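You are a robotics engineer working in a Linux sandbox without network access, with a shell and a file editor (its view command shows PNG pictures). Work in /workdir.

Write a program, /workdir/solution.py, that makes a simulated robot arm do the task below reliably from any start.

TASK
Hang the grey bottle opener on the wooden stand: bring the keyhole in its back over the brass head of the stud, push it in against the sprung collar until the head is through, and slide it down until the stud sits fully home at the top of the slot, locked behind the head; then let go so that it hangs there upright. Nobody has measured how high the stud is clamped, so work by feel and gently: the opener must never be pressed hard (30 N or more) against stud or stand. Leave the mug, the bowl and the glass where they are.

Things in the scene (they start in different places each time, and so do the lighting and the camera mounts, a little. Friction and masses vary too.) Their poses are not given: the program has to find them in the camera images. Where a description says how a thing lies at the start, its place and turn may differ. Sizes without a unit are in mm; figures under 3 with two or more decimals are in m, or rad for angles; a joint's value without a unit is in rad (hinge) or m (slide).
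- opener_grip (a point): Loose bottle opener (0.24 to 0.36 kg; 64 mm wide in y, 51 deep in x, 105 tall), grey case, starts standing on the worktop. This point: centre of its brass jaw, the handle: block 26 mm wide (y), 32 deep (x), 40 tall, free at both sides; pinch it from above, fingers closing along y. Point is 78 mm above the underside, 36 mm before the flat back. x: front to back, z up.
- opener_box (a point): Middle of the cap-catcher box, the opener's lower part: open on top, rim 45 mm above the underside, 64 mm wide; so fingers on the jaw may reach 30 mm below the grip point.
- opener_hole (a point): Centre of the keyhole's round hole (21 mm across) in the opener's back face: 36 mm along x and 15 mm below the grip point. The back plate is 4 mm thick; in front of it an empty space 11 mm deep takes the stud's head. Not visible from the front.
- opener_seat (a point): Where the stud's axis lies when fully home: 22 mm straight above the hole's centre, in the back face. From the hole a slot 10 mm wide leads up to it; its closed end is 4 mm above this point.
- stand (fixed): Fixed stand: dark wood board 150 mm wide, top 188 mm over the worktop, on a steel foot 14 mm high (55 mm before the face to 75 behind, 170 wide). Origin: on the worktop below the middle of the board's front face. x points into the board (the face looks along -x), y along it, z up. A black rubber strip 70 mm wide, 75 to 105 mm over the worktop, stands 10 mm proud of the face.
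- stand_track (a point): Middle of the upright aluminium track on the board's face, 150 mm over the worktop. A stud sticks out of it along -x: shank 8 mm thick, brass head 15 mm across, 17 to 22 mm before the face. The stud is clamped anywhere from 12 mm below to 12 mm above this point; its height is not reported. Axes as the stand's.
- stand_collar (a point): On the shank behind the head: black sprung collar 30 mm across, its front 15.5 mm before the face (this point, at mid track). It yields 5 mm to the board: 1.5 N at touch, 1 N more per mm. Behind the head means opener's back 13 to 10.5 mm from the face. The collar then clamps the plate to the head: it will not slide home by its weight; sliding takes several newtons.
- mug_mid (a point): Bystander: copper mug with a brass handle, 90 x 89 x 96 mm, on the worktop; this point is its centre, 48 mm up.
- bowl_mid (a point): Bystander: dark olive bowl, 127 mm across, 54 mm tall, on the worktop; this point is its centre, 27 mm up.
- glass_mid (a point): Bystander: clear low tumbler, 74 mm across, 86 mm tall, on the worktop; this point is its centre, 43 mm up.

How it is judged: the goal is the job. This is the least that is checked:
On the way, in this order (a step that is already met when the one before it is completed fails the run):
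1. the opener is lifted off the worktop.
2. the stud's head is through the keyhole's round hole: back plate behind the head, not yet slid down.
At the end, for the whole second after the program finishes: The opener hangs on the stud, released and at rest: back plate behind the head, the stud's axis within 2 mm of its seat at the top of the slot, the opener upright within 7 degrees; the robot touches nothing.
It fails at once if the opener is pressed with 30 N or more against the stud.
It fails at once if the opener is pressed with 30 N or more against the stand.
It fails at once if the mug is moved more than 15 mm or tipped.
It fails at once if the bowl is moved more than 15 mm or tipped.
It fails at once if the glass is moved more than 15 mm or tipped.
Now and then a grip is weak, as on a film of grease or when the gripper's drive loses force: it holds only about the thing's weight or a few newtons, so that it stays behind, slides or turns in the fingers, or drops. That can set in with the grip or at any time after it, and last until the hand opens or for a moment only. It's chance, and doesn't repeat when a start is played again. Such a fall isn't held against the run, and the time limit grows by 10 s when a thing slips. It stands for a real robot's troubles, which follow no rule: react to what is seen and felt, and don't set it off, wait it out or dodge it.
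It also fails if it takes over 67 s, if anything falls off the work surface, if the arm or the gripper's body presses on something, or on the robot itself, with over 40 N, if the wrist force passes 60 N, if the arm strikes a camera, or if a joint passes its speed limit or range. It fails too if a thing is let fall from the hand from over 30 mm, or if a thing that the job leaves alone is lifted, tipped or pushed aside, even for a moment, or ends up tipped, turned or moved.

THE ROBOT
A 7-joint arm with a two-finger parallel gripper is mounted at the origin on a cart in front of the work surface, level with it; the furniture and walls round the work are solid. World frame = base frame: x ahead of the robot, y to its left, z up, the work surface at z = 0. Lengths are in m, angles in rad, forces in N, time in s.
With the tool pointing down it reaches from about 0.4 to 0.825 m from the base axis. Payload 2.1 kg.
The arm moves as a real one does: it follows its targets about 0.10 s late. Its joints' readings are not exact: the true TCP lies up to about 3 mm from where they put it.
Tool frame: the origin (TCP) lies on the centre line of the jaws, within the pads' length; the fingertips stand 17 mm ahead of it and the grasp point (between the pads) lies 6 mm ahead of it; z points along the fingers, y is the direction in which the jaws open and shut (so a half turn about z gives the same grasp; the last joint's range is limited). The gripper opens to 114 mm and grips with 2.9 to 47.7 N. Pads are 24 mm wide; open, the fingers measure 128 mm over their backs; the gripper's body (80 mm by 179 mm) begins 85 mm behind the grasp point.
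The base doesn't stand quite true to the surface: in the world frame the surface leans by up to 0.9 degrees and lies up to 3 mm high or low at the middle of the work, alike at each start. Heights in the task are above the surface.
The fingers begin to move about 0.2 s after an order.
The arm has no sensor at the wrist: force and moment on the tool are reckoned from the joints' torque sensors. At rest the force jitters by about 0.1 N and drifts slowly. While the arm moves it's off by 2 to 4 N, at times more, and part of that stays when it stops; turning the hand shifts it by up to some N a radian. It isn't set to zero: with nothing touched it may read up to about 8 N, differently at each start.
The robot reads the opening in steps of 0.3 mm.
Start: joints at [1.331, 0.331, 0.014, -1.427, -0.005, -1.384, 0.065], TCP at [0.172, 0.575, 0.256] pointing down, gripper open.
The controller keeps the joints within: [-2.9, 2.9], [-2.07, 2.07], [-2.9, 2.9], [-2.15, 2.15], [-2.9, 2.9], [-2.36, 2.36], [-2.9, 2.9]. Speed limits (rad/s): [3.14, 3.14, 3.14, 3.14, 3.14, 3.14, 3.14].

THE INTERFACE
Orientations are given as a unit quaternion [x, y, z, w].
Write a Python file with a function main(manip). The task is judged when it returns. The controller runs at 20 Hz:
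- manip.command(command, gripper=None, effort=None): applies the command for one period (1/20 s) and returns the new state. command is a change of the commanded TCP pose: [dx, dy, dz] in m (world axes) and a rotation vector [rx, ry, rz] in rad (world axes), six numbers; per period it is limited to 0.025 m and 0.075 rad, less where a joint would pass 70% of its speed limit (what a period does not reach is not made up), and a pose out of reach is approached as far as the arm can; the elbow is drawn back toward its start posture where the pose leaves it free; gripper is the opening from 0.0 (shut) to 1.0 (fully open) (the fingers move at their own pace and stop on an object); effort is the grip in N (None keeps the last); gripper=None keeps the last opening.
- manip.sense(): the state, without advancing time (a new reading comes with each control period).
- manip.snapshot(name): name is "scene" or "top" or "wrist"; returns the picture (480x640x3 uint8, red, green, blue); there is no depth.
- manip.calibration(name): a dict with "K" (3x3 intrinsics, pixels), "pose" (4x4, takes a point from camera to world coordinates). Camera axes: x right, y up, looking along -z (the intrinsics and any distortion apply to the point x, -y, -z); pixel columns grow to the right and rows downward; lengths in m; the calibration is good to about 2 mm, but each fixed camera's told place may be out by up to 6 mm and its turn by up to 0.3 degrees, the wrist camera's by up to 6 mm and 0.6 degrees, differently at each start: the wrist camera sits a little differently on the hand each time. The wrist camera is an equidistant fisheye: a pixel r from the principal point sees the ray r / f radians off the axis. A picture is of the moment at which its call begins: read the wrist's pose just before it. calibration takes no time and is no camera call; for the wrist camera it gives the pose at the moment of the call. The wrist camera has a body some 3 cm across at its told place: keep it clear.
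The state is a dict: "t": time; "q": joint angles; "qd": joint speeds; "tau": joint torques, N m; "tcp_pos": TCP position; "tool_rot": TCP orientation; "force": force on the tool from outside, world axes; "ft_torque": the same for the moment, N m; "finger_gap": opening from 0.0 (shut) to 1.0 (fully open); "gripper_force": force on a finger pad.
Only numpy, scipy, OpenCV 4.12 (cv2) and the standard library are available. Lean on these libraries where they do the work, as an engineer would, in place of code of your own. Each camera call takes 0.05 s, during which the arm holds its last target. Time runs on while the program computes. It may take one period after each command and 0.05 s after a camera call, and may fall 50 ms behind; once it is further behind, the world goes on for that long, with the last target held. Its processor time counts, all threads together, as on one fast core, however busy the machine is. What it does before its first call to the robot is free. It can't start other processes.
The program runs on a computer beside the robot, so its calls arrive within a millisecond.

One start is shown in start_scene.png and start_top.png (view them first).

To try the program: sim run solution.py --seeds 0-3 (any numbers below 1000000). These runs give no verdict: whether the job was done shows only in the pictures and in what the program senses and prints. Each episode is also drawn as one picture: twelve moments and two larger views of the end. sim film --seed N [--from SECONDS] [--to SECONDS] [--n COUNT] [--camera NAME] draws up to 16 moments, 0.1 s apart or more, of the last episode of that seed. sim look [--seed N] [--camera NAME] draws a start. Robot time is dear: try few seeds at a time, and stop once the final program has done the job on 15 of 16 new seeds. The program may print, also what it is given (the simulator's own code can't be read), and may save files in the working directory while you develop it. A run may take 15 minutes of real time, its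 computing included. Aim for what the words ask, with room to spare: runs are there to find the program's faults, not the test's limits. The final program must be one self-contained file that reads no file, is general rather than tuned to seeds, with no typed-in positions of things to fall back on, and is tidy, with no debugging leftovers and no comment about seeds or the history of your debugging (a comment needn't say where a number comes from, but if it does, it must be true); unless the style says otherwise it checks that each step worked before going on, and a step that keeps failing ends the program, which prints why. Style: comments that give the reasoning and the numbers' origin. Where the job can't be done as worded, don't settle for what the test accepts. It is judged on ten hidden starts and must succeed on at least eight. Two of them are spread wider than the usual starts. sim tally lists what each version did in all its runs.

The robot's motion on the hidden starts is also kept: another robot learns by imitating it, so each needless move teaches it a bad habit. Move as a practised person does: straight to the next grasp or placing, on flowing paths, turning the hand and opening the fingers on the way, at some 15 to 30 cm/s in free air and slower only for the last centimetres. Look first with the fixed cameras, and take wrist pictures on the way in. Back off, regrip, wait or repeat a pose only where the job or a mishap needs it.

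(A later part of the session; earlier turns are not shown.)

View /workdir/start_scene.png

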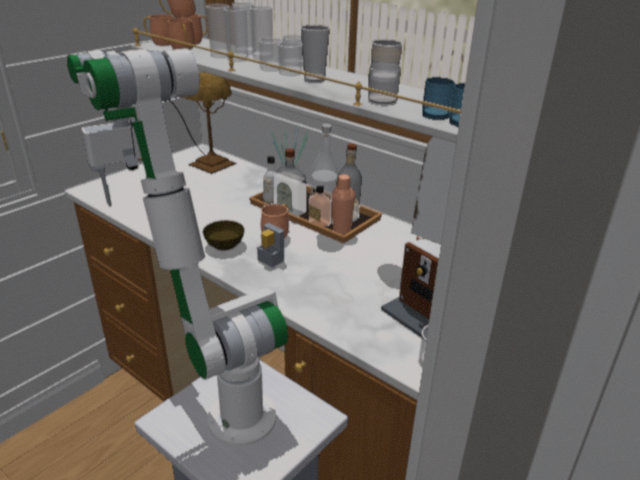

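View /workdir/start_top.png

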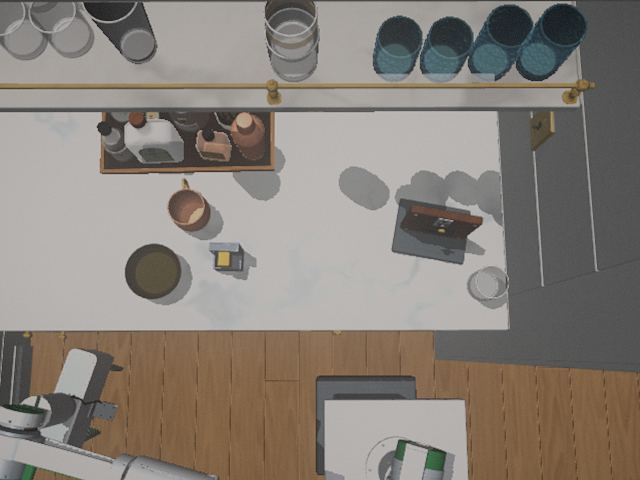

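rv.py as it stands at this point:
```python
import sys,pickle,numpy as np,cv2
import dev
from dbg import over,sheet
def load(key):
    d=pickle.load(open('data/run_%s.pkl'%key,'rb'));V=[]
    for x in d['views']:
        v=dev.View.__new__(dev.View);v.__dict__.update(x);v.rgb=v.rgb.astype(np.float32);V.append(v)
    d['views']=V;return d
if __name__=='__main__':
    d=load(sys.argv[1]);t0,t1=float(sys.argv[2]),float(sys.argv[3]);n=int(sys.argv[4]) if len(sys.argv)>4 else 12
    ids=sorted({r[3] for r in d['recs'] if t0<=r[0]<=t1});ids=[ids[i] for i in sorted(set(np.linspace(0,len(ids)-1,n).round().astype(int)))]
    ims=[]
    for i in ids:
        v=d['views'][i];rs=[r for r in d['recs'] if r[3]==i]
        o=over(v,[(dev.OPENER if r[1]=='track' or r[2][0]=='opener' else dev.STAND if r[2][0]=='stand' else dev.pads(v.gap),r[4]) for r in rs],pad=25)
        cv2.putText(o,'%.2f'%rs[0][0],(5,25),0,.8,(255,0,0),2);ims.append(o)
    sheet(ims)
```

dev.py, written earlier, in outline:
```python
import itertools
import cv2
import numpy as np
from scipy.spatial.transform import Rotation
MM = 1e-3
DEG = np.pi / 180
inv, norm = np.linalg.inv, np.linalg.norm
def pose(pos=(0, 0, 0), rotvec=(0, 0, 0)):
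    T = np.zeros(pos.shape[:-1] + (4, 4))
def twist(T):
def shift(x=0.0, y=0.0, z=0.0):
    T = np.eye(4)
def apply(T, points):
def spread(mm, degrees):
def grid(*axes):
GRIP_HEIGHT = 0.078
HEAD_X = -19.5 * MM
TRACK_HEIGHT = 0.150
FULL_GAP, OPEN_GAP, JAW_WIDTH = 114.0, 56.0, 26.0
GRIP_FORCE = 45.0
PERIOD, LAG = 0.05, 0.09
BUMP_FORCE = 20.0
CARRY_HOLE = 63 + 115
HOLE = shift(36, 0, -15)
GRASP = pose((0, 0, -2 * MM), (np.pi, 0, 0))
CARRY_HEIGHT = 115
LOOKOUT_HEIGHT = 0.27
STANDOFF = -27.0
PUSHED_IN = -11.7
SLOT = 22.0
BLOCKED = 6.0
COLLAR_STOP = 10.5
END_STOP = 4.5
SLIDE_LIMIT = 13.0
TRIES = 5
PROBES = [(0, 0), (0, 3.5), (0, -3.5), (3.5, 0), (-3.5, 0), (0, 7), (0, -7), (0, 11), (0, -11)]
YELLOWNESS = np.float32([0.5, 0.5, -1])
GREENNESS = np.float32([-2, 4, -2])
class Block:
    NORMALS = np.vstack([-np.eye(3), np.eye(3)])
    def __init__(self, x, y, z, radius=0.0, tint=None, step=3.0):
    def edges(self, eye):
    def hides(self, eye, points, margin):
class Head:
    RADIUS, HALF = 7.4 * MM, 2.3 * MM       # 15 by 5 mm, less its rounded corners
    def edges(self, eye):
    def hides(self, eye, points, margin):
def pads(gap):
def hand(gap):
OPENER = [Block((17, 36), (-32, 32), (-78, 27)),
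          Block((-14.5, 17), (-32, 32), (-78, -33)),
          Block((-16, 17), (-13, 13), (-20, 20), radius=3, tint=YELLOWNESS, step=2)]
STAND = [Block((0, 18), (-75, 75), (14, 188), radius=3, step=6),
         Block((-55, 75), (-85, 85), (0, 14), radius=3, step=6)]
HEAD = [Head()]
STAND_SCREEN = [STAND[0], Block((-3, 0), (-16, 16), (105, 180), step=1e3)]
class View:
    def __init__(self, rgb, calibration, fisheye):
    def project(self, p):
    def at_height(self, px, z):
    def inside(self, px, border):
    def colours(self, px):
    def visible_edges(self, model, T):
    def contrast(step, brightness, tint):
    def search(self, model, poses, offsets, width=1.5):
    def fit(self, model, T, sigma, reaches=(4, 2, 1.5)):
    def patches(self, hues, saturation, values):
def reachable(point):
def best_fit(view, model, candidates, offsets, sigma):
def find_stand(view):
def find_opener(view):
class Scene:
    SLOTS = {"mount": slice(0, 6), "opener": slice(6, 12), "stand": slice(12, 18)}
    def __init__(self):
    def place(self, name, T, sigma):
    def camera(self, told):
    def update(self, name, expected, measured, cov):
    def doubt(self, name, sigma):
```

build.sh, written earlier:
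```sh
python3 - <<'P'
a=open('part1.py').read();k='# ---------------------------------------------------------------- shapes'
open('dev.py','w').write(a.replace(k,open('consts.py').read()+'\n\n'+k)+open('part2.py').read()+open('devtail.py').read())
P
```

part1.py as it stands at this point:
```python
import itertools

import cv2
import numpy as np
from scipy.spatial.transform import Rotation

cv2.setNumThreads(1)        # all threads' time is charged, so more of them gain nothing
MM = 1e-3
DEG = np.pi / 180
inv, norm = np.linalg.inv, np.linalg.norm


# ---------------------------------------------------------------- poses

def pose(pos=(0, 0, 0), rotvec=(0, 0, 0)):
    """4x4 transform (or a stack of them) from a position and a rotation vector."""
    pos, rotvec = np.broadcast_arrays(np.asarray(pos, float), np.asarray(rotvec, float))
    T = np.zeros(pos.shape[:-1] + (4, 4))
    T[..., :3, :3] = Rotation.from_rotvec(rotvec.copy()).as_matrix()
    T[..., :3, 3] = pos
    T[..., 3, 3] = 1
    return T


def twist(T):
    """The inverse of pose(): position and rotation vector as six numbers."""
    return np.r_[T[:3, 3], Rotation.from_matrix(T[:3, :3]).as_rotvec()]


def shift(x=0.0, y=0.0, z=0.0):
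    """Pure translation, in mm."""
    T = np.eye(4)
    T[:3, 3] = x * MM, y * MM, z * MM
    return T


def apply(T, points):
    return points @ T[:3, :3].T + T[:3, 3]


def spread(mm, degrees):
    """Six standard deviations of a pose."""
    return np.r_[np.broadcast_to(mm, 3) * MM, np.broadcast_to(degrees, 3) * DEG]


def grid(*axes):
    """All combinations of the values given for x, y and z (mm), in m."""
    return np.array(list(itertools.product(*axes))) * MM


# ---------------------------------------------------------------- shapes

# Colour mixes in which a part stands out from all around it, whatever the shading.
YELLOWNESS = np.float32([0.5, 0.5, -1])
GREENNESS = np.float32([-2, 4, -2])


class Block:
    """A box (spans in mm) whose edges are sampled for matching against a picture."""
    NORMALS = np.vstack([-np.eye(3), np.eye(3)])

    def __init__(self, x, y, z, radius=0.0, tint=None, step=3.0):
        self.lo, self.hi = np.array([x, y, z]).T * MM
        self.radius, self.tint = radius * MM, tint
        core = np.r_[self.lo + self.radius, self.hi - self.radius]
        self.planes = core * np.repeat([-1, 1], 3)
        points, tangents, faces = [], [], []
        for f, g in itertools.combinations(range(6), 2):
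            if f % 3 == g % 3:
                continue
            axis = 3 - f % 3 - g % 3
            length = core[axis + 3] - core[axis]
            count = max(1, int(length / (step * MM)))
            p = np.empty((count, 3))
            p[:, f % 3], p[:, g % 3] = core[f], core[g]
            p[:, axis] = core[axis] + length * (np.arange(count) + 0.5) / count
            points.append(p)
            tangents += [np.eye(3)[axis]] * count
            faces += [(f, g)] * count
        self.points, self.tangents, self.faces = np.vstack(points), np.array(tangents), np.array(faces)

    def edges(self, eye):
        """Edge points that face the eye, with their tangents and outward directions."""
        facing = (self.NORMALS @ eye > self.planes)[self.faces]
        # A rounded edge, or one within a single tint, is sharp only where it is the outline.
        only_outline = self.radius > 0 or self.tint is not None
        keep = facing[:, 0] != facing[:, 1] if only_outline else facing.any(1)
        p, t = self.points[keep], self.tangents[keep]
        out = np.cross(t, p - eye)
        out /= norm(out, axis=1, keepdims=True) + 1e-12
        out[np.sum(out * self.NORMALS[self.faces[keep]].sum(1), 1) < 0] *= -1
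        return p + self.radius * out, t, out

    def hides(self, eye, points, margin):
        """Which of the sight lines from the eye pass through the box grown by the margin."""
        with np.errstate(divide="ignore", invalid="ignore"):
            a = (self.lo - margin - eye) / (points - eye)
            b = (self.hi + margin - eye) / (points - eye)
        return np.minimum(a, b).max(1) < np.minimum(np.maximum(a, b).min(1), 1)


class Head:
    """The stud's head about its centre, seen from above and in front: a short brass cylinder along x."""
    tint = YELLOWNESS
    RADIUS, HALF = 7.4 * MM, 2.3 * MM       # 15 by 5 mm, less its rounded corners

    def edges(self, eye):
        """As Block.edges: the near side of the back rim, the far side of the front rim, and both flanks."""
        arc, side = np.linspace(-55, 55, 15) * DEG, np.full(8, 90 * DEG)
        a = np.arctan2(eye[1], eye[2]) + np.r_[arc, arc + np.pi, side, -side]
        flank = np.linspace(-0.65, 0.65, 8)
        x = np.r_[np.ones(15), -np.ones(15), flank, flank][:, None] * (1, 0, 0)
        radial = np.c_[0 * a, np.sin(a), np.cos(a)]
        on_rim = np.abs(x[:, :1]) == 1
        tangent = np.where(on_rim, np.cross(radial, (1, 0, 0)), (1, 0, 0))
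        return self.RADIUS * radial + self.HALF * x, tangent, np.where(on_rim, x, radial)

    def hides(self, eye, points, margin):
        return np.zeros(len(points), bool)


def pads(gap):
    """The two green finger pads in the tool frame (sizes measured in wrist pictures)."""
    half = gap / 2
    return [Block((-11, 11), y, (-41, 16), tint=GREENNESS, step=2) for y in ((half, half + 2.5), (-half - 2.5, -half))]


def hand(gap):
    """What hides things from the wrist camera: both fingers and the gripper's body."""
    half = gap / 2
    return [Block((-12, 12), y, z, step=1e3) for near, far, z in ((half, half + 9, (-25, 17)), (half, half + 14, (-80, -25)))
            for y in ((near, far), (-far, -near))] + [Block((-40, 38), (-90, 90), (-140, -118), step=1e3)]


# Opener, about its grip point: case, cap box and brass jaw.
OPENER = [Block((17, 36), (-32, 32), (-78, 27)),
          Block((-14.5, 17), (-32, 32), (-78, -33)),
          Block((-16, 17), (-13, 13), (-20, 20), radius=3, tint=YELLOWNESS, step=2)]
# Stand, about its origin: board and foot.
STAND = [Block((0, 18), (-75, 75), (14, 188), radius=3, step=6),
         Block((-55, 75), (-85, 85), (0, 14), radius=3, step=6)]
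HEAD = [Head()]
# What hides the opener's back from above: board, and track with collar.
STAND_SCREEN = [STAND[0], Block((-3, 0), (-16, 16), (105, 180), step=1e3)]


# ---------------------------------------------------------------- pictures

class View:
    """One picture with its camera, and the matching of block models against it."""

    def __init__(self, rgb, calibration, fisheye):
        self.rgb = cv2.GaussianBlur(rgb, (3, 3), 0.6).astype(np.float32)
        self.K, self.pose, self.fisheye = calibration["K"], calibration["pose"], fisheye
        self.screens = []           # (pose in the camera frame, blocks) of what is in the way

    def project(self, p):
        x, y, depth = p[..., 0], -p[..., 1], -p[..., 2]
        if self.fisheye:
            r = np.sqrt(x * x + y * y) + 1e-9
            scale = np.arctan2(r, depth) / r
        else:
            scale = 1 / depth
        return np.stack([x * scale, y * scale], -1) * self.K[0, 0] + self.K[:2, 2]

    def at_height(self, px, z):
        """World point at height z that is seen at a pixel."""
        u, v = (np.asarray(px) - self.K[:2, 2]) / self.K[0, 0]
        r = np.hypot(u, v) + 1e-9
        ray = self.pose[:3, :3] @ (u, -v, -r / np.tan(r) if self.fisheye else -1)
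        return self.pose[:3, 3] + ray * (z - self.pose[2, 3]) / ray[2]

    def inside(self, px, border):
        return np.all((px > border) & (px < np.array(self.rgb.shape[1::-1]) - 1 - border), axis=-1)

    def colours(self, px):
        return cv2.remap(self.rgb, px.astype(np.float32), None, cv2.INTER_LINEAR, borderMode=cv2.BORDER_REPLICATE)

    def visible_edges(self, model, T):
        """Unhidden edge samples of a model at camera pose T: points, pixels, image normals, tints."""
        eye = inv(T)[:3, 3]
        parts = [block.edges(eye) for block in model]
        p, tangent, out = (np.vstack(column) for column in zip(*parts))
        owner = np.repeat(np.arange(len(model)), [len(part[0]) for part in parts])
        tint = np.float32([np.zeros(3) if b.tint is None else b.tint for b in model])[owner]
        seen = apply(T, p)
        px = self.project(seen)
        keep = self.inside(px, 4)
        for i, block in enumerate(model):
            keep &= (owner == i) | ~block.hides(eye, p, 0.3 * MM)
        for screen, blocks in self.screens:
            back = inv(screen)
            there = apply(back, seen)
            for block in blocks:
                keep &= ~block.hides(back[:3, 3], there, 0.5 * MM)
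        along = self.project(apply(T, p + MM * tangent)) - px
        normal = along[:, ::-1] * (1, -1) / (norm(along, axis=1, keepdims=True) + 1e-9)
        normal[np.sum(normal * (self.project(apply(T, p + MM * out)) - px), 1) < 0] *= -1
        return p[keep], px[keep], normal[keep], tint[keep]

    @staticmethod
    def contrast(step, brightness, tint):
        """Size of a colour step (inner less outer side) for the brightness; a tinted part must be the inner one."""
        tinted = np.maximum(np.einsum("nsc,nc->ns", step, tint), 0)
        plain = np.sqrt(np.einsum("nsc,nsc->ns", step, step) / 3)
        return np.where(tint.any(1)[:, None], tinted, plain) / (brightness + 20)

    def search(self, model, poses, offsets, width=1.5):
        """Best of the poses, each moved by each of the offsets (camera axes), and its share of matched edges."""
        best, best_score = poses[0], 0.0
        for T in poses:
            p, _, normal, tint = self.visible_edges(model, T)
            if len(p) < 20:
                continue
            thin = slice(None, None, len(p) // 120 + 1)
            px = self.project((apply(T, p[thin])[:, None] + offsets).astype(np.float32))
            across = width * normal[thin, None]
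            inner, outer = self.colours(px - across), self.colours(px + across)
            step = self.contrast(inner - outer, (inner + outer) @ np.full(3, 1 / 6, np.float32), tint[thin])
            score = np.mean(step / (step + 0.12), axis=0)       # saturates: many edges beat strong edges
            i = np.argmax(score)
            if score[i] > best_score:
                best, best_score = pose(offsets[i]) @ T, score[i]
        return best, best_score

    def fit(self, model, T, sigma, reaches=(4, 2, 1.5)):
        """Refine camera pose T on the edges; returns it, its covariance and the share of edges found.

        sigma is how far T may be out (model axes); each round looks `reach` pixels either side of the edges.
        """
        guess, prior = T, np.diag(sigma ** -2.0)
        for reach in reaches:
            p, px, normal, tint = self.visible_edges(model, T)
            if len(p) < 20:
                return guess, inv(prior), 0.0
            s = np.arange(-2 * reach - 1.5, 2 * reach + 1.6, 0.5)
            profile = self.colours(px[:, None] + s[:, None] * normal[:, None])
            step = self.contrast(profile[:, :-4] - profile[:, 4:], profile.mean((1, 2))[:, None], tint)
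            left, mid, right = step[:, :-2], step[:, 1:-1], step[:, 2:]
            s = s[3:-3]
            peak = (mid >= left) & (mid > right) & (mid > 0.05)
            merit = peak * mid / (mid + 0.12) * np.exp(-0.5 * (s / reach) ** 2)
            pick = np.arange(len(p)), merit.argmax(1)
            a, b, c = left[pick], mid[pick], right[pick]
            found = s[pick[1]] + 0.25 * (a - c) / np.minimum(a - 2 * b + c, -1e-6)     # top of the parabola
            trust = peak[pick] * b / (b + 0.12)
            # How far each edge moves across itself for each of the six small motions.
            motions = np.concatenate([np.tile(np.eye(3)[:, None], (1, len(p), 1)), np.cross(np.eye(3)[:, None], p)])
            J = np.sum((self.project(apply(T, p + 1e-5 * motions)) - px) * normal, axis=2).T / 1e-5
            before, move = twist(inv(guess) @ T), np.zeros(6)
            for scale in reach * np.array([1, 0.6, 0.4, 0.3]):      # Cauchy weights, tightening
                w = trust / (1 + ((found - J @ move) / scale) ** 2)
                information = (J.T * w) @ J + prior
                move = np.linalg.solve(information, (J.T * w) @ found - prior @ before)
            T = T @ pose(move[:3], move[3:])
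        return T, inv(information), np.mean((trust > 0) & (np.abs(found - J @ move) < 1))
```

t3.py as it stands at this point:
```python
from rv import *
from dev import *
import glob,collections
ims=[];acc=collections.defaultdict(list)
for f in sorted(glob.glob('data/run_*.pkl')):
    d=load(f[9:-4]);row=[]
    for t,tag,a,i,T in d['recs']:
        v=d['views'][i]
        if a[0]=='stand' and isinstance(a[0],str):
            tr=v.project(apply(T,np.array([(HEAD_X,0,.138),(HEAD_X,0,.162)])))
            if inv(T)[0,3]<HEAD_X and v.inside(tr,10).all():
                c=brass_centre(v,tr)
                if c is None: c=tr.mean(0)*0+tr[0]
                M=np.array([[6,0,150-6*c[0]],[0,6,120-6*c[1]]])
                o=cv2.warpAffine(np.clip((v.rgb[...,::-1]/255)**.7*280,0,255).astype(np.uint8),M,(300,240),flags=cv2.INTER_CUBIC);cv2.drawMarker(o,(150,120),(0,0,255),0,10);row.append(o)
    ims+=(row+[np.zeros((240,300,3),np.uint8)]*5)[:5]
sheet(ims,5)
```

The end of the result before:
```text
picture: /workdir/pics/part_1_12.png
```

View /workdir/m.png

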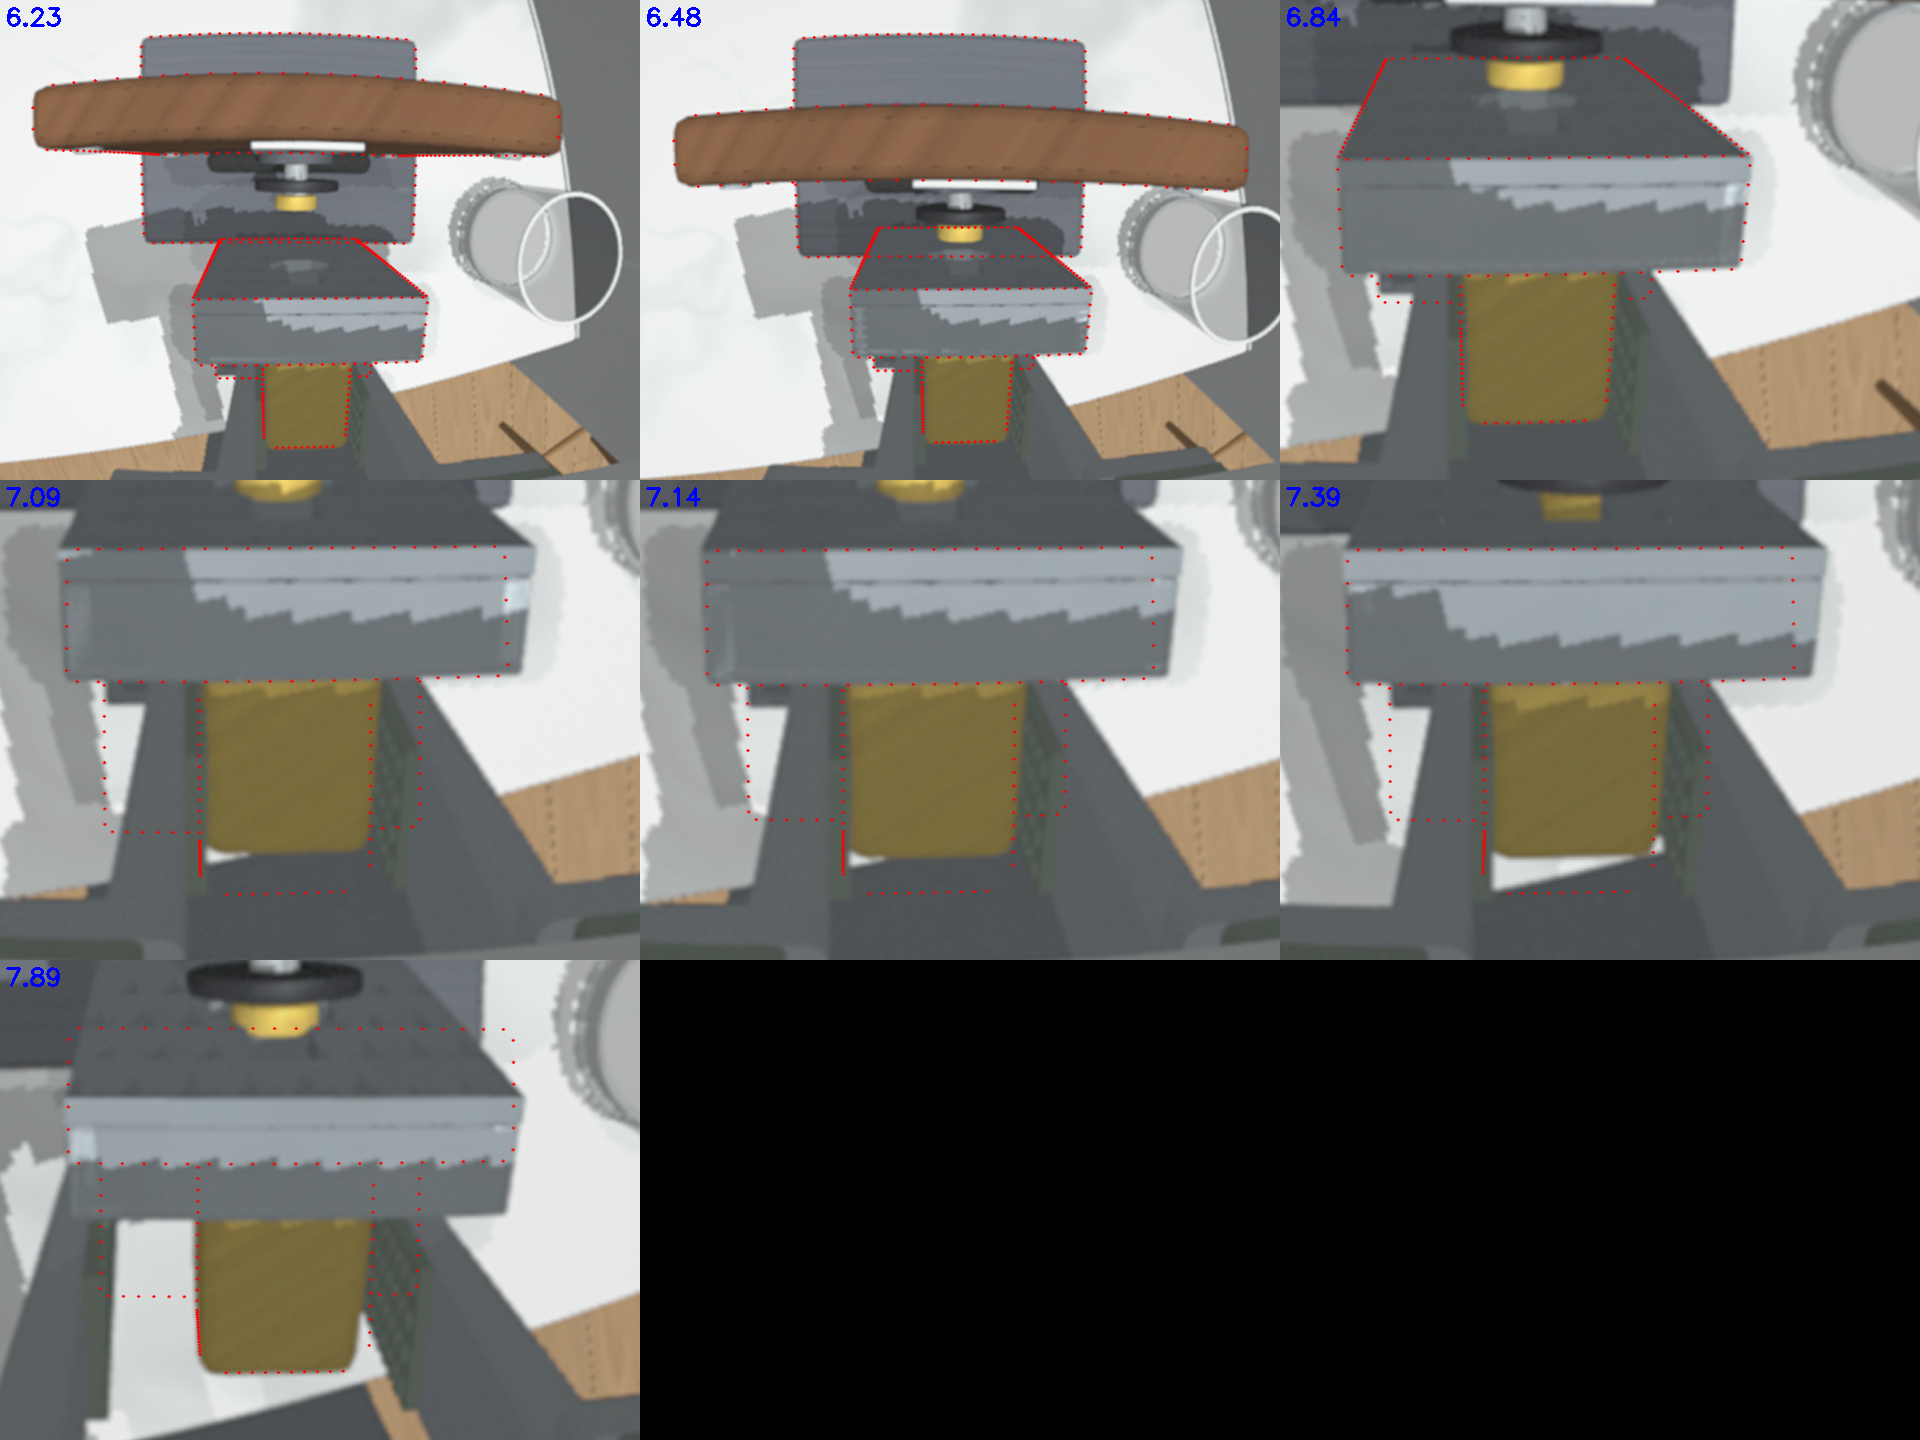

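```bash
cd /workdir; rm data/run_0.1826.pkl; python3 rv.py 0.1886 4.6 5.7 6; cp m.png m2.png; python3 - <<'E'
from rv import *
from dev import *
np.set_printoptions(precision=1)
for key in ['0.1762','0.1886']:
  d=load(key)
  ts=np.array([s[0]['t'] for s in d['steps']]);P=np.array([s[1][:3,3] for s in d['steps']])
  for s,ref,trim in d['steps']:
    if 4.3<s['t']<6.3:
        late=np.array([np.interp(s['t']-.09,ts,P[:,k]) for k in range(3)])
        print('%.2f'%s['t'],ref[:3,3]/MM,'err',(s['tcp_pos']-late)/MM,'trim',trim[:3]/MM,np.round(s['q'][[0,2]]*100,1),s['force'])
E
```

View /workdir/m2.png

```text
4.31 [492.  240.3 193.5] err [ 2.1 -1.   2.3] trim [-1.4 -1.7 -4.5] [ 74.5 -24.1] [ 3.7  6.1 -1.9]
4.36 [494.5 229.3 193.1] err [ 1.9 -0.3  1.4] trim [-1.7 -1.7 -4.7] [ 72.9 -24.5] [ 1.  11.8 -1.6]
4.41 [498.1 213.4 192.2] err [ 2.3 -0.   1. ] trim [-2.  -1.7 -4.8] [ 71.4 -25. ] [ 4.1  8.7 -2. ]
4.51 [498.7 197.6 191. ] err [1.2 1.7 0.9] trim [-2.2 -1.9 -5. ] [ 68.1 -26.1] [ 3.4  9.5 -0.8]
4.56 [499.  187.7 190.1] err [ 2.8 -0.7  0.6] trim [-2.6 -1.8 -5.1] [ 66.9 -26.5] [ 5.7  8.9 -0.6]
4.61 [499.9 178.1 189.2] err [ 0.8 -0.4  0. ] trim [-2.7 -1.8 -5.1] [ 65.6 -26.9] [ 2.8 11.3 -2.2]
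4.66 [502.1 164.5 187.7] err [-1.5 -1.  -0.1] trim [-2.5 -1.6 -5.1] [ 64.4 -27.3] [ 2.2 10.2 -3.1]
4.76 [504.3 152.1 185.7] err [-2.2  0.6  0.4] trim [-2.2 -1.7 -5.1] [ 61.6 -28.2] [ 3.7  6.8 -2.5]
4.81 [505.7 144.4 184.3] err [-1.2 -1.2  0.5] trim [-2.  -1.5 -5.2] [ 60.3 -28.4] [ 4.3  8.3 -0.5]
4.86 [507.2 137.  183. ] err [-1.  -1.  -0.2] trim [-1.9 -1.4 -5.2] [ 59.1 -28.4] [ 3.8 11.  -1.6]
4.91 [509.7 126.5 180.9] err [-1.  -0.5 -0.4] trim [-1.7 -1.3 -5.1] [ 57.8 -28.5] [ 4.6 10.  -2. ]
5.01 [512.  117.  177.8] err [-1.4  1.2  0.6] trim [-1.5 -1.5 -5.2] [ 55.1 -28.7] [ 3.4  8.1 -1.8]
5.06 [513.6 111.4 175.7] err [-0.5 -0.2  1.5] trim [-1.4 -1.5 -5.4] [ 54.1 -28.8] [ 4.1  9.3 -0.5]
5.11 [515.2 106.1 173.9] err [ 0.1 -1.1  1.3] trim [-1.4 -1.3 -5.6] [ 53.  -28.8] [ 3.9  8.3 -1. ]
5.16 [518.   98.8 171.3] err [ 0.2 -1.7  1.2] trim [-1.5 -1.1 -5.8] [ 51.9 -28.8] [ 2.6  9.6 -1.3]
5.26 [520.9  93.1 168.3] err [ 0.2 -2.   1.1] trim [-1.5 -0.8 -6. ] [ 49.7 -28.8] [ 1.4  8.3 -0.1]
5.31 [523.2  90.6 165.9] err [-0.4 -1.5  0.6] trim [-1.4 -0.5 -6. ] [ 48.9 -28.6] [ 2.3 10.1  0. ]
5.36 [525.7  89.3 163.3] err [-0.  -1.6 -0.7] trim [-1.4 -0.3 -5.9] [ 48.  -28.3] [ 2.9  8.6 -1.3]
5.41 [529.4  87.6 160.1] err [ 0.2 -1.9 -1.5] trim [-1.5  0.  -5.7] [ 47.1 -27.9] [ 3.1  7.1 -0.8]
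5.51 [532.7  86.2 158.3] err [-2.7 -1.2 -2.5] trim [-1.1  0.2 -5.3] [ 45.7 -27.1] [ 3.7  8.7 -1.9]
5.56 [534.7  85.3 158.1] err [-3.3 -0.7 -2.5] trim [-0.6  0.3 -5. ] [ 45.2 -26.8] [1.9 7.5 0.1]
5.61 [536.3  84.6 158.2] err [-1.7 -0.3 -2.3] trim [-0.4  0.3 -4.6] [ 44.6 -26.3] [ 3.   7.9 -0.2]
5.66 [537.2  84.2 158.3] err [-0.4  0.3 -1.8] trim [-0.3  0.3 -4.3] [ 44.  -25.9] [ 2.1  8.9 -2.9]
5.76 [538.   84.1 158.7] err [ 2.7  0.7 -0.7] trim [-0.7  0.2 -4.2] [ 43.3 -25.4] [ 5.1  8.8 -2.5]
5.81 [538.9  83.6 158.7] err [ 2.4  0.7 -0.2] trim [-1.1  0.1 -4.2] [ 43.  -25.1] [ 3.7  9.  -1.8]
5.86 [539.8  83.2 158.8] err [ 1.2  0.5 -0. ] trim [-1.2  0.  -4.2] [ 42.6 -24.7] [ 3.6  9.5 -1.6]
5.91 [540.7  82.7 158.8] err [-0.4  0.2  0.1] trim [-1.2 -0.  -4.2] [ 42.2 -24.4] [ 1.  10.  -1.2]
6.01 [541.6  82.3 158.8] err [0.1 0.1 0.2] trim [-1.2 -0.  -4.3] [ 41.6 -23.9] [ 2.5  9.5 -1.1]
6.06 [542.5  81.9 158.8] err [0.3 0.2 0.3] trim [-1.2 -0.1 -4.3] [ 41.3 -23.6] [ 3.   9.2 -1.4]
6.11 [543.4  81.4 158.8] err [-0.2  0.2  0.3] trim [-1.2 -0.1 -4.4] [ 41.  -23.3] [ 1.6 10.3 -1.1]
6.16 [544.3  81.  158.8] err [-1.   0.5  0. ] trim [-1.  -0.2 -4.4] [ 40.6 -23. ] [ 0.5 10.7 -0.5]
6.26 [545.2  80.5 158.8] err [-2.3  2.3 -0.6] trim [-1.  -0.2 -4.4] [ 40.3 -22.4] [-1.  10.  -0.2]
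4.32 [412.2 214.8 193. ] err [ 2.  -1.8  1.8] trim [-1.  -1.3 -4.5] [ 87.6 -30.5] [-3.6  3.1 -4.9]
4.37 [417.4 198.2 192.7] err [ 0.8 -0.2  1.2] trim [-1.1 -1.3 -4.6] [ 86.  -31.3] [-2.9  4.3 -3.7]
4.47 [422.2 182.3 192.2] err [1.2 2.4 0.9] trim [-1.3 -1.7 -4.8] [ 82.3 -33.3] [-3.5  6.2 -2.9]
4.52 [425.2 172.1 191.8] err [ 2.3 -0.7  1. ] trim [-1.6 -1.5 -4.9] [ 80.6 -34.2] [-3.4  6.  -4.6]
4.57 [428.  162.2 191.3] err [ 2.2 -1.8  0.5] trim [-2.  -1.3 -5. ] [ 78.8 -34.5] [-4.1  4.2 -4. ]
4.62 [431.8 147.8 190.5] err [1.4 0.1 0.2] trim [-2.2 -1.3 -5. ] [ 77.2 -34.9] [-5.2  6.9 -3.8]
4.72 [436.5 133.4 187.7] err [0.3 2.3 0.6] trim [-2.2 -1.6 -5.1] [ 73.7 -36.3] [-2.5  5.  -3.7]
4.77 [439.3 124.3 185.6] err [0.3 0.1 0.7] trim [-2.3 -1.7 -5.2] [ 72.2 -36.9] [-4.7  6.7 -3.6]
4.82 [441.5 115.6 183.5] err [ 0.2  0.  -0.2] trim [-2.3 -1.7 -5.2] [ 70.7 -37.2] [-3.8  7.5 -4.9]
4.87 [444.1 103.2 180.7] err [-0.3  0.6 -0.3] trim [-2.3 -1.8 -5.2] [ 69.3 -37.5] [-3.1  5.2 -3.2]
4.97 [446.2  92.5 176.7] err [-0.7  0.8  0.8] trim [-2.2 -1.9 -5.3] [ 66.1 -38.6] [-4.   3.9 -4.8]
5.02 [447.5  85.9 174.1] err [-0.7 -2.7  1.4] trim [-2.  -1.5 -5.5] [ 64.8 -39.2] [-4.8  4.8 -3.9]
5.07 [448.8  79.5 171.8] err [-1.4 -4.2  1.1] trim [-1.8 -1.  -5.7] [ 63.6 -39.2] [-4.9  5.1 -1.9]
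5.12 [450.7  70.4 168.5] err [-1.8 -2.6  0.6] trim [-1.6 -0.6 -5.8] [ 62.2 -38.9] [-4.6  4.6 -4.1]
5.22 [452.7  62.9 165.4] err [-0.3  4.   0.9] trim [-1.5 -1.1 -5.9] [ 60.2 -38.8] [-4.3  4.2 -5.2]
5.27 [454.1  58.6 163.2] err [0.6 2.6 0.6] trim [-1.6 -1.5 -6. ] [ 59.  -38.8] [-3.1  6.7 -2.9]
5.32 [455.7  54.8 160.7] err [ 0.9  0.9 -0.3] trim [-1.7 -1.6 -5.9] [ 57.8 -38.8] [-6.2  5.9 -4.5]
5.37 [458.7  50.6 156.2] err [ 0.6 -0.6 -0.8] trim [-1.8 -1.5 -5.8] [ 56.5 -38.8] [-3.9  6.5 -2.6]
5.47 [461.5  48.6 150.9] err [-2.  -2.4  0.2] trim [-1.5 -1.2 -5.9] [ 54.4 -38.9] [-4.4  4.1 -5.3]
5.52 [463.2  47.5 148. ] err [-1.6 -2.4 -0. ] trim [-1.3 -0.8 -5.9] [ 53.8 -38.7] [-5.   6.5 -4.8]
5.57 [465.   46.4 145.7] err [-0.1 -2.5 -0.9] trim [-1.3 -0.4 -5.7] [ 53.1 -38.3] [-4.6  4.5 -3.7]
5.62 [467.8  44.6 143.5] err [ 0.8 -1.9 -1. ] trim [-1.4 -0.1 -5.6] [ 52.4 -37.8] [-4.4  5.2 -2. ]
5.72 [470.3  43.5 143.5] err [-0.4 -0.7 -1.5] trim [-1.4 -0.  -5.3] [ 51.2 -37.2] [-3.3  4.2 -3.6]
5.77 [471.2  43.2 143.4] err [-2.2 -0.7 -2.6] trim [-1.   0.1 -4.9] [ 50.7 -36.9] [-2.7  3.8 -3.3]
5.82 [472.   43.1 143.4] err [-4.  -0.8 -2.8] trim [-0.6  0.2 -4.5] [ 50.2 -36.5] [-4.1  3.7 -3.6]
5.87 [472.9  42.6 143.4] err [-3.  -0.5 -2.5] trim [-0.1  0.3 -4.2] [ 49.8 -36.1] [-2.5  3.1 -4. ]
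5.97 [473.8  42.  143.4] err [-0.3  0.2 -0.9] trim [-0.1  0.2 -4. ] [ 49.1 -35.4] [-3.9  4.3 -3.6]
6.02 [474.6  41.5 143.4] err [ 0.9  0.4 -0.4] trim [-0.2  0.2 -3.9] [ 48.8 -35.2] [-4.6  5.7 -3.7]
6.07 [475.5  41.  143.5] err [1.5 0.4 0. ] trim [-0.5  0.1 -3.9] [ 48.3 -34.8] [-4.5  5.5 -4.3]
6.12 [476.3  40.5 143.5] err [0.5 0.4 0.2] trim [-0.5  0.  -4. ] [ 47.9 -34.4] [-6.4  5.6 -4.4]
6.22 [477.1  39.9 143.5] err [-1.1  1.2 -0.1] trim [-0.4 -0.1 -4. ] [ 47.2 -33.8] [-7.9  6.6 -3.6]
6.27 [478.   39.4 143.6] err [-1.1  2.1 -0.2] trim [-0.2 -0.5 -3.9] [ 47.  -33.5] [-8.6  6.2 -3.5]
```

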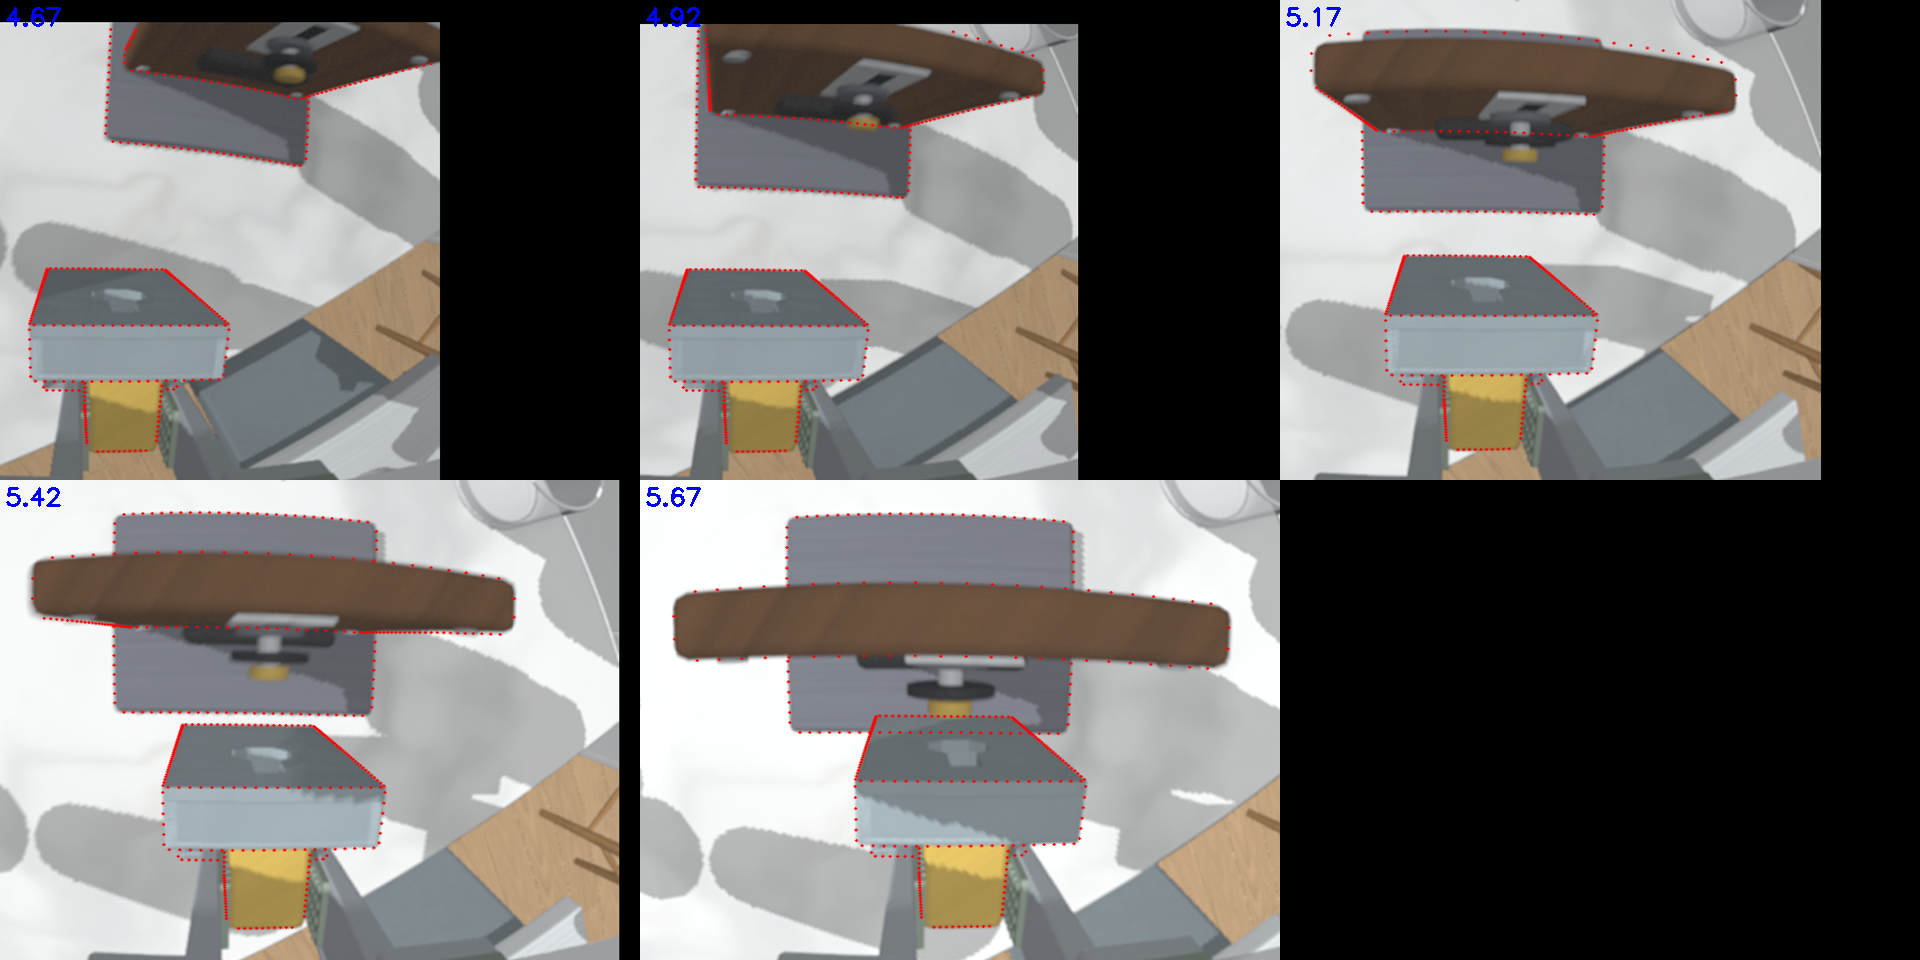

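```bash
cd /workdir; python3 - <<'E'
p=open('part1.py').read()
# edge samples spaced in the picture; shared measurement
p=p.replace('''        along = self.project(apply(T, p + MM * tangent)) - px
''','''        along = self.project(apply(T, p + MM * tangent)) - px
        # Thin out foreshortened edges to a sample every 3 pixels, so that each counts by its length in the picture.
        run = np.cumsum(np.minimum(norm(along, axis=1) * np.array([b.step for b in model])[owner] / 3, 1))
        keep &= np.diff(np.floor(run + 1e-6), prepend=0) > 0
''').replace("self.radius, self.tint = radius * MM, tint","self.radius, self.tint, self.step = radius * MM, tint, step").replace("    tint = YELLOWNESS\n","    tint, step = YELLOWNESS, 3.0\n")
a=p.index("    def fit(");b=p.index("            # How far each edge moves across")
p=p[:a]+'''    def measure(self, px, normal, tint, reach):
        """How far along its normal each edge really lies, looking some `reach` pixels, and how far to trust that."""
        s = np.arange(-2 * reach - 1.5, 2 * reach + 1.6, 0.5)
        profile = self.colours(px[:, None] + s[:, None] * normal[:, None])
        step = self.contrast(profile[:, :-4] - profile[:, 4:], profile.mean((1, 2))[:, None], tint)
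        left, mid, right, s = step[:, :-2], step[:, 1:-1], step[:, 2:], s[3:-3]
        trust = ((mid >= left) & (mid > right) & (mid > 0.05)) * mid / (mid + 0.12)
        pick = np.arange(len(px)), np.argmax(trust * np.exp(-0.5 * (s / reach) ** 2), axis=1)
        a, b, c = left[pick], mid[pick], right[pick]
        top = 0.25 * (a - c) / np.minimum(a - 2 * b + c, -1e-6)       # of the parabola through the three
        return s[pick[1]] + np.clip(top, -0.5, 0.5), trust[pick]

    def fit(self, model, T, sigma, reaches=(4, 2, 1.5)):
        """Refine camera pose T on the edges; returns it, its covariance and the share of edges found.

        sigma is how far T may be out, in the model's axes.
        """
        guess, prior = T, np.diag(sigma ** -2.0)
        for reach in reaches:
            p, px, normal, tint = self.visible_edges(model, T)
            if len(p) < 20:
                return guess, inv(prior), 0.0
            found, trust = self.measure(px, normal, tint, reach)
'''+p[b:]
open('part1.py','w').write(p)
E
sh build.sh; cat > t6.py <<'E'
from rv import *
from dev import *
import glob,collections,dev
np.set_printoptions(precision=2)
S=[];O=[]
for f in sorted(glob.glob('data/run_*.pkl')):
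    try:d=load(f[9:-4])
    except Exception: continue
    for t,tag,a,i,T in d['recs']:
        v=d['views'][i]
        if tag=='observe' and a[0]=='stand' and a[1]>.8: S.append((v,T))
        if tag=='observe' and a[0]=='opener' and a[1]>.8 and t<3.3: O.append((v,T))
print(len(S),len(O))
def cost(data,model,refit=True,sig=spread(3,1)):
    c=0;n=0;out=[]
    for v,T in data:
        if refit:T=v.fit(model,T,sig,reaches=(2,1.5))[0]
        p,px,nn,tint=v.visible_edges(model,T);f,tr=v.measure(px,nn,tint,1.5);out.append((v,T,p,f,tr))
    return out
def table(out,model):
  acc=collections.defaultdict(list)
  for v,T,p,r,t in out:
    for bi,b in enumerate(model):
        d=norm(p[:,None]-b.points[None],axis=2);j=d.argmin(1);ok=(np.abs(d.min(1)-b.radius)<1e-6)
        for jj,rr,tt,pp in zip(j[ok],r[ok],t[ok],p[ok]): acc[(bi,' '.join('-+'[f//3]+'xyz'[f%3] for f in b.faces[jj]))].append((rr if tt>.3 else np.nan,norm(apply(T,pp))/383*1e3))
  for k in sorted(acc):
    a=np.array(acc[k]);ok=~np.isnan(a[:,0])
    if len(a)>100:print(k,len(a),'found %.2f  px %.2f iqr %.2f  mm %.2f'%(ok.mean(),np.median(a[ok,0]),np.subtract(*np.percentile(a[ok,0],[75,25])),np.median(a[ok,0]*a[ok,1])))
if __name__=='__main__':
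  out=cost(S,STAND);table(out,STAND);table(cost(O,OPENER),OPENER)
  good=[(v,T) for v,T,*_ in out if inv(T)[0,3]<-20][::2]
  def sc(th,w,top,bot):
    m=[Block((-th,0),(-w,w),(bot,top),step=2)]
    return np.mean([v.search(m,[T],np.zeros((1,3)),width=1)[1] for v,T in good])
  x=[2.,15.,178.,122.]
  for it in range(2):
    for k,rng in enumerate([np.arange(1,4.1,.25),np.arange(12,18.1,.5),np.arange(170,187,1.),np.arange(112,134,1.)]):
        r=[sc(*(x[:k]+[q]+x[k+1:])) for q in rng];x[k]=rng[np.argmax(r)];print(k,x,np.round(r,2))
  d=load('0.2025');print(d['views'][0].at_height((483,270),.086))
E
python3 t6.py
```

```text
82 68
(0, '+x +y') 786 found 1.00  px -0.08 iqr 0.28  mm -0.06
(0, '+x +z') 1151 found 1.00  px -0.16 iqr 0.36  mm -0.07
(0, '-x +y') 740 found 1.00  px -0.28 iqr 0.45  mm -0.16
(0, '-x +z') 168 found 1.00  px -0.07 iqr 0.35  mm -0.03
(0, '-x -y') 1557 found 0.98  px -0.24 iqr 0.31  mm -0.17
(0, '-x -z') 1677 found 0.92  px -0.44 iqr 0.77  mm -0.41
(1, '+x +z') 1137 found 1.00  px -0.02 iqr 0.16  mm -0.02
(1, '+y +z') 567 found 1.00  px 0.11 iqr 0.34  mm 0.09
(1, '-x +z') 1376 found 0.88  px 0.15 iqr 0.40  mm 0.13
(1, '-x -z') 837 found 1.00  px 0.31 iqr 0.46  mm 0.30
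(1, '-y +z') 793 found 0.99  px 0.08 iqr 0.31  mm 0.08
(1, '-z +y') 715 found 1.00  px 0.08 iqr 0.47  mm 0.07
(0, '+x +y') 800 found 0.99  px 0.13 iqr 0.27  mm 0.08
(0, '+x +z') 1369 found 0.98  px -0.10 iqr 0.32  mm -0.05
(0, '+y +z') 398 found 0.99  px 0.56 iqr 0.81  mm 0.34
(0, '-x +y') 250 found 0.82  px 0.02 iqr 0.73  mm 0.01
(0, '-x +z') 1374 found 0.97  px -0.04 iqr 0.67  mm -0.02
(0, '-x -y') 121 found 1.00  px 0.07 iqr 0.67  mm 0.07
(0, '-y +x') 676 found 1.00  px -0.03 iqr 0.18  mm -0.02
(0, '-y +z') 389 found 0.98  px 0.09 iqr 0.52  mm 0.05
(0, '-z +x') 881 found 1.00  px -0.05 iqr 0.21  mm -0.04
(0, '-z +y') 196 found 1.00  px -0.06 iqr 0.24  mm -0.06
(1, '+y +z') 444 found 0.97  px 0.58 iqr 0.68  mm 0.50
(1, '-x +y') 155 found 0.95  px -0.07 iqr 0.78  mm -0.06
(1, '-x +z') 658 found 0.98  px -0.41 iqr 1.13  mm -0.33
(1, '-x -z') 222 found 1.00  px 0.06 iqr 0.28  mm 0.06
(1, '-y +z') 215 found 0.99  px 0.02 iqr 0.48  mm 0.01
(1, '-z +y') 326 found 1.00  px 0.03 iqr 0.18  mm 0.03
(2, '-x +y') 366 found 0.99  px -0.59 iqr 0.58  mm -0.33
(2, '-x +z') 511 found 1.00  px -0.10 iqr 0.65  mm -0.06
(2, '-y +z') 779 found 1.00  px 0.10 iqr 0.50  mm 0.07
(2, '-z +y') 522 found 0.99  px -0.46 iqr 0.65  mm -0.34
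0 [np.float64(1.0), 15.0, 178.0, 122.0] [nan nan nan nan nan nan nan nan nan nan nan nan nan]
1 [np.float64(1.0), np.float64(12.0), 178.0, 122.0] [nan nan nan nan nan nan nan nan nan nan nan nan nan]
2 [np.float64(1.0), np.float64(12.0), np.float64(170.0), 122.0] [nan nan nan nan nan nan nan nan nan nan nan nan nan nan nan nan nan]
3 [np.float64(1.0), np.float64(12.0), np.float64(170.0), np.float64(112.0)] [nan nan nan nan nan nan nan nan nan nan nan nan nan nan nan nan nan nan nan nan nan nan]
0 [np.float64(1.0), np.float64(12.0), np.float64(170.0), np.float64(112.0)] [nan nan nan nan nan nan nan nan nan nan nan nan nan]
1 [np.float64(1.0), np.float64(12.0), np.float64(170.0), np.float64(112.0)] [nan nan nan nan nan nan nan nan nan nan nan nan nan]
2 [np.float64(1.0), np.float64(12.0), np.float64(170.0), np.float64(112.0)] [nan nan nan nan nan nan nan nan nan nan nan nan nan nan nan nan nan]
3 [np.float64(1.0), np.float64(12.0), np.float64(170.0), np.float64(112.0)] [nan nan nan nan nan nan nan nan nan nan nan nan nan nan nan nan nan nan nan nan nan nan]
[ 0.45 -0.18  0.09]
numpy/_core/fromnumeric.py:3860: RuntimeWarning: Mean of empty slice.
  return _methods._mean(a, axis=axis, dtype=dtype,
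numpy/_core/_methods.py:144: RuntimeWarning: invalid value encountered in scalar divide
  ret = ret.dtype.type(ret / rcount)
```

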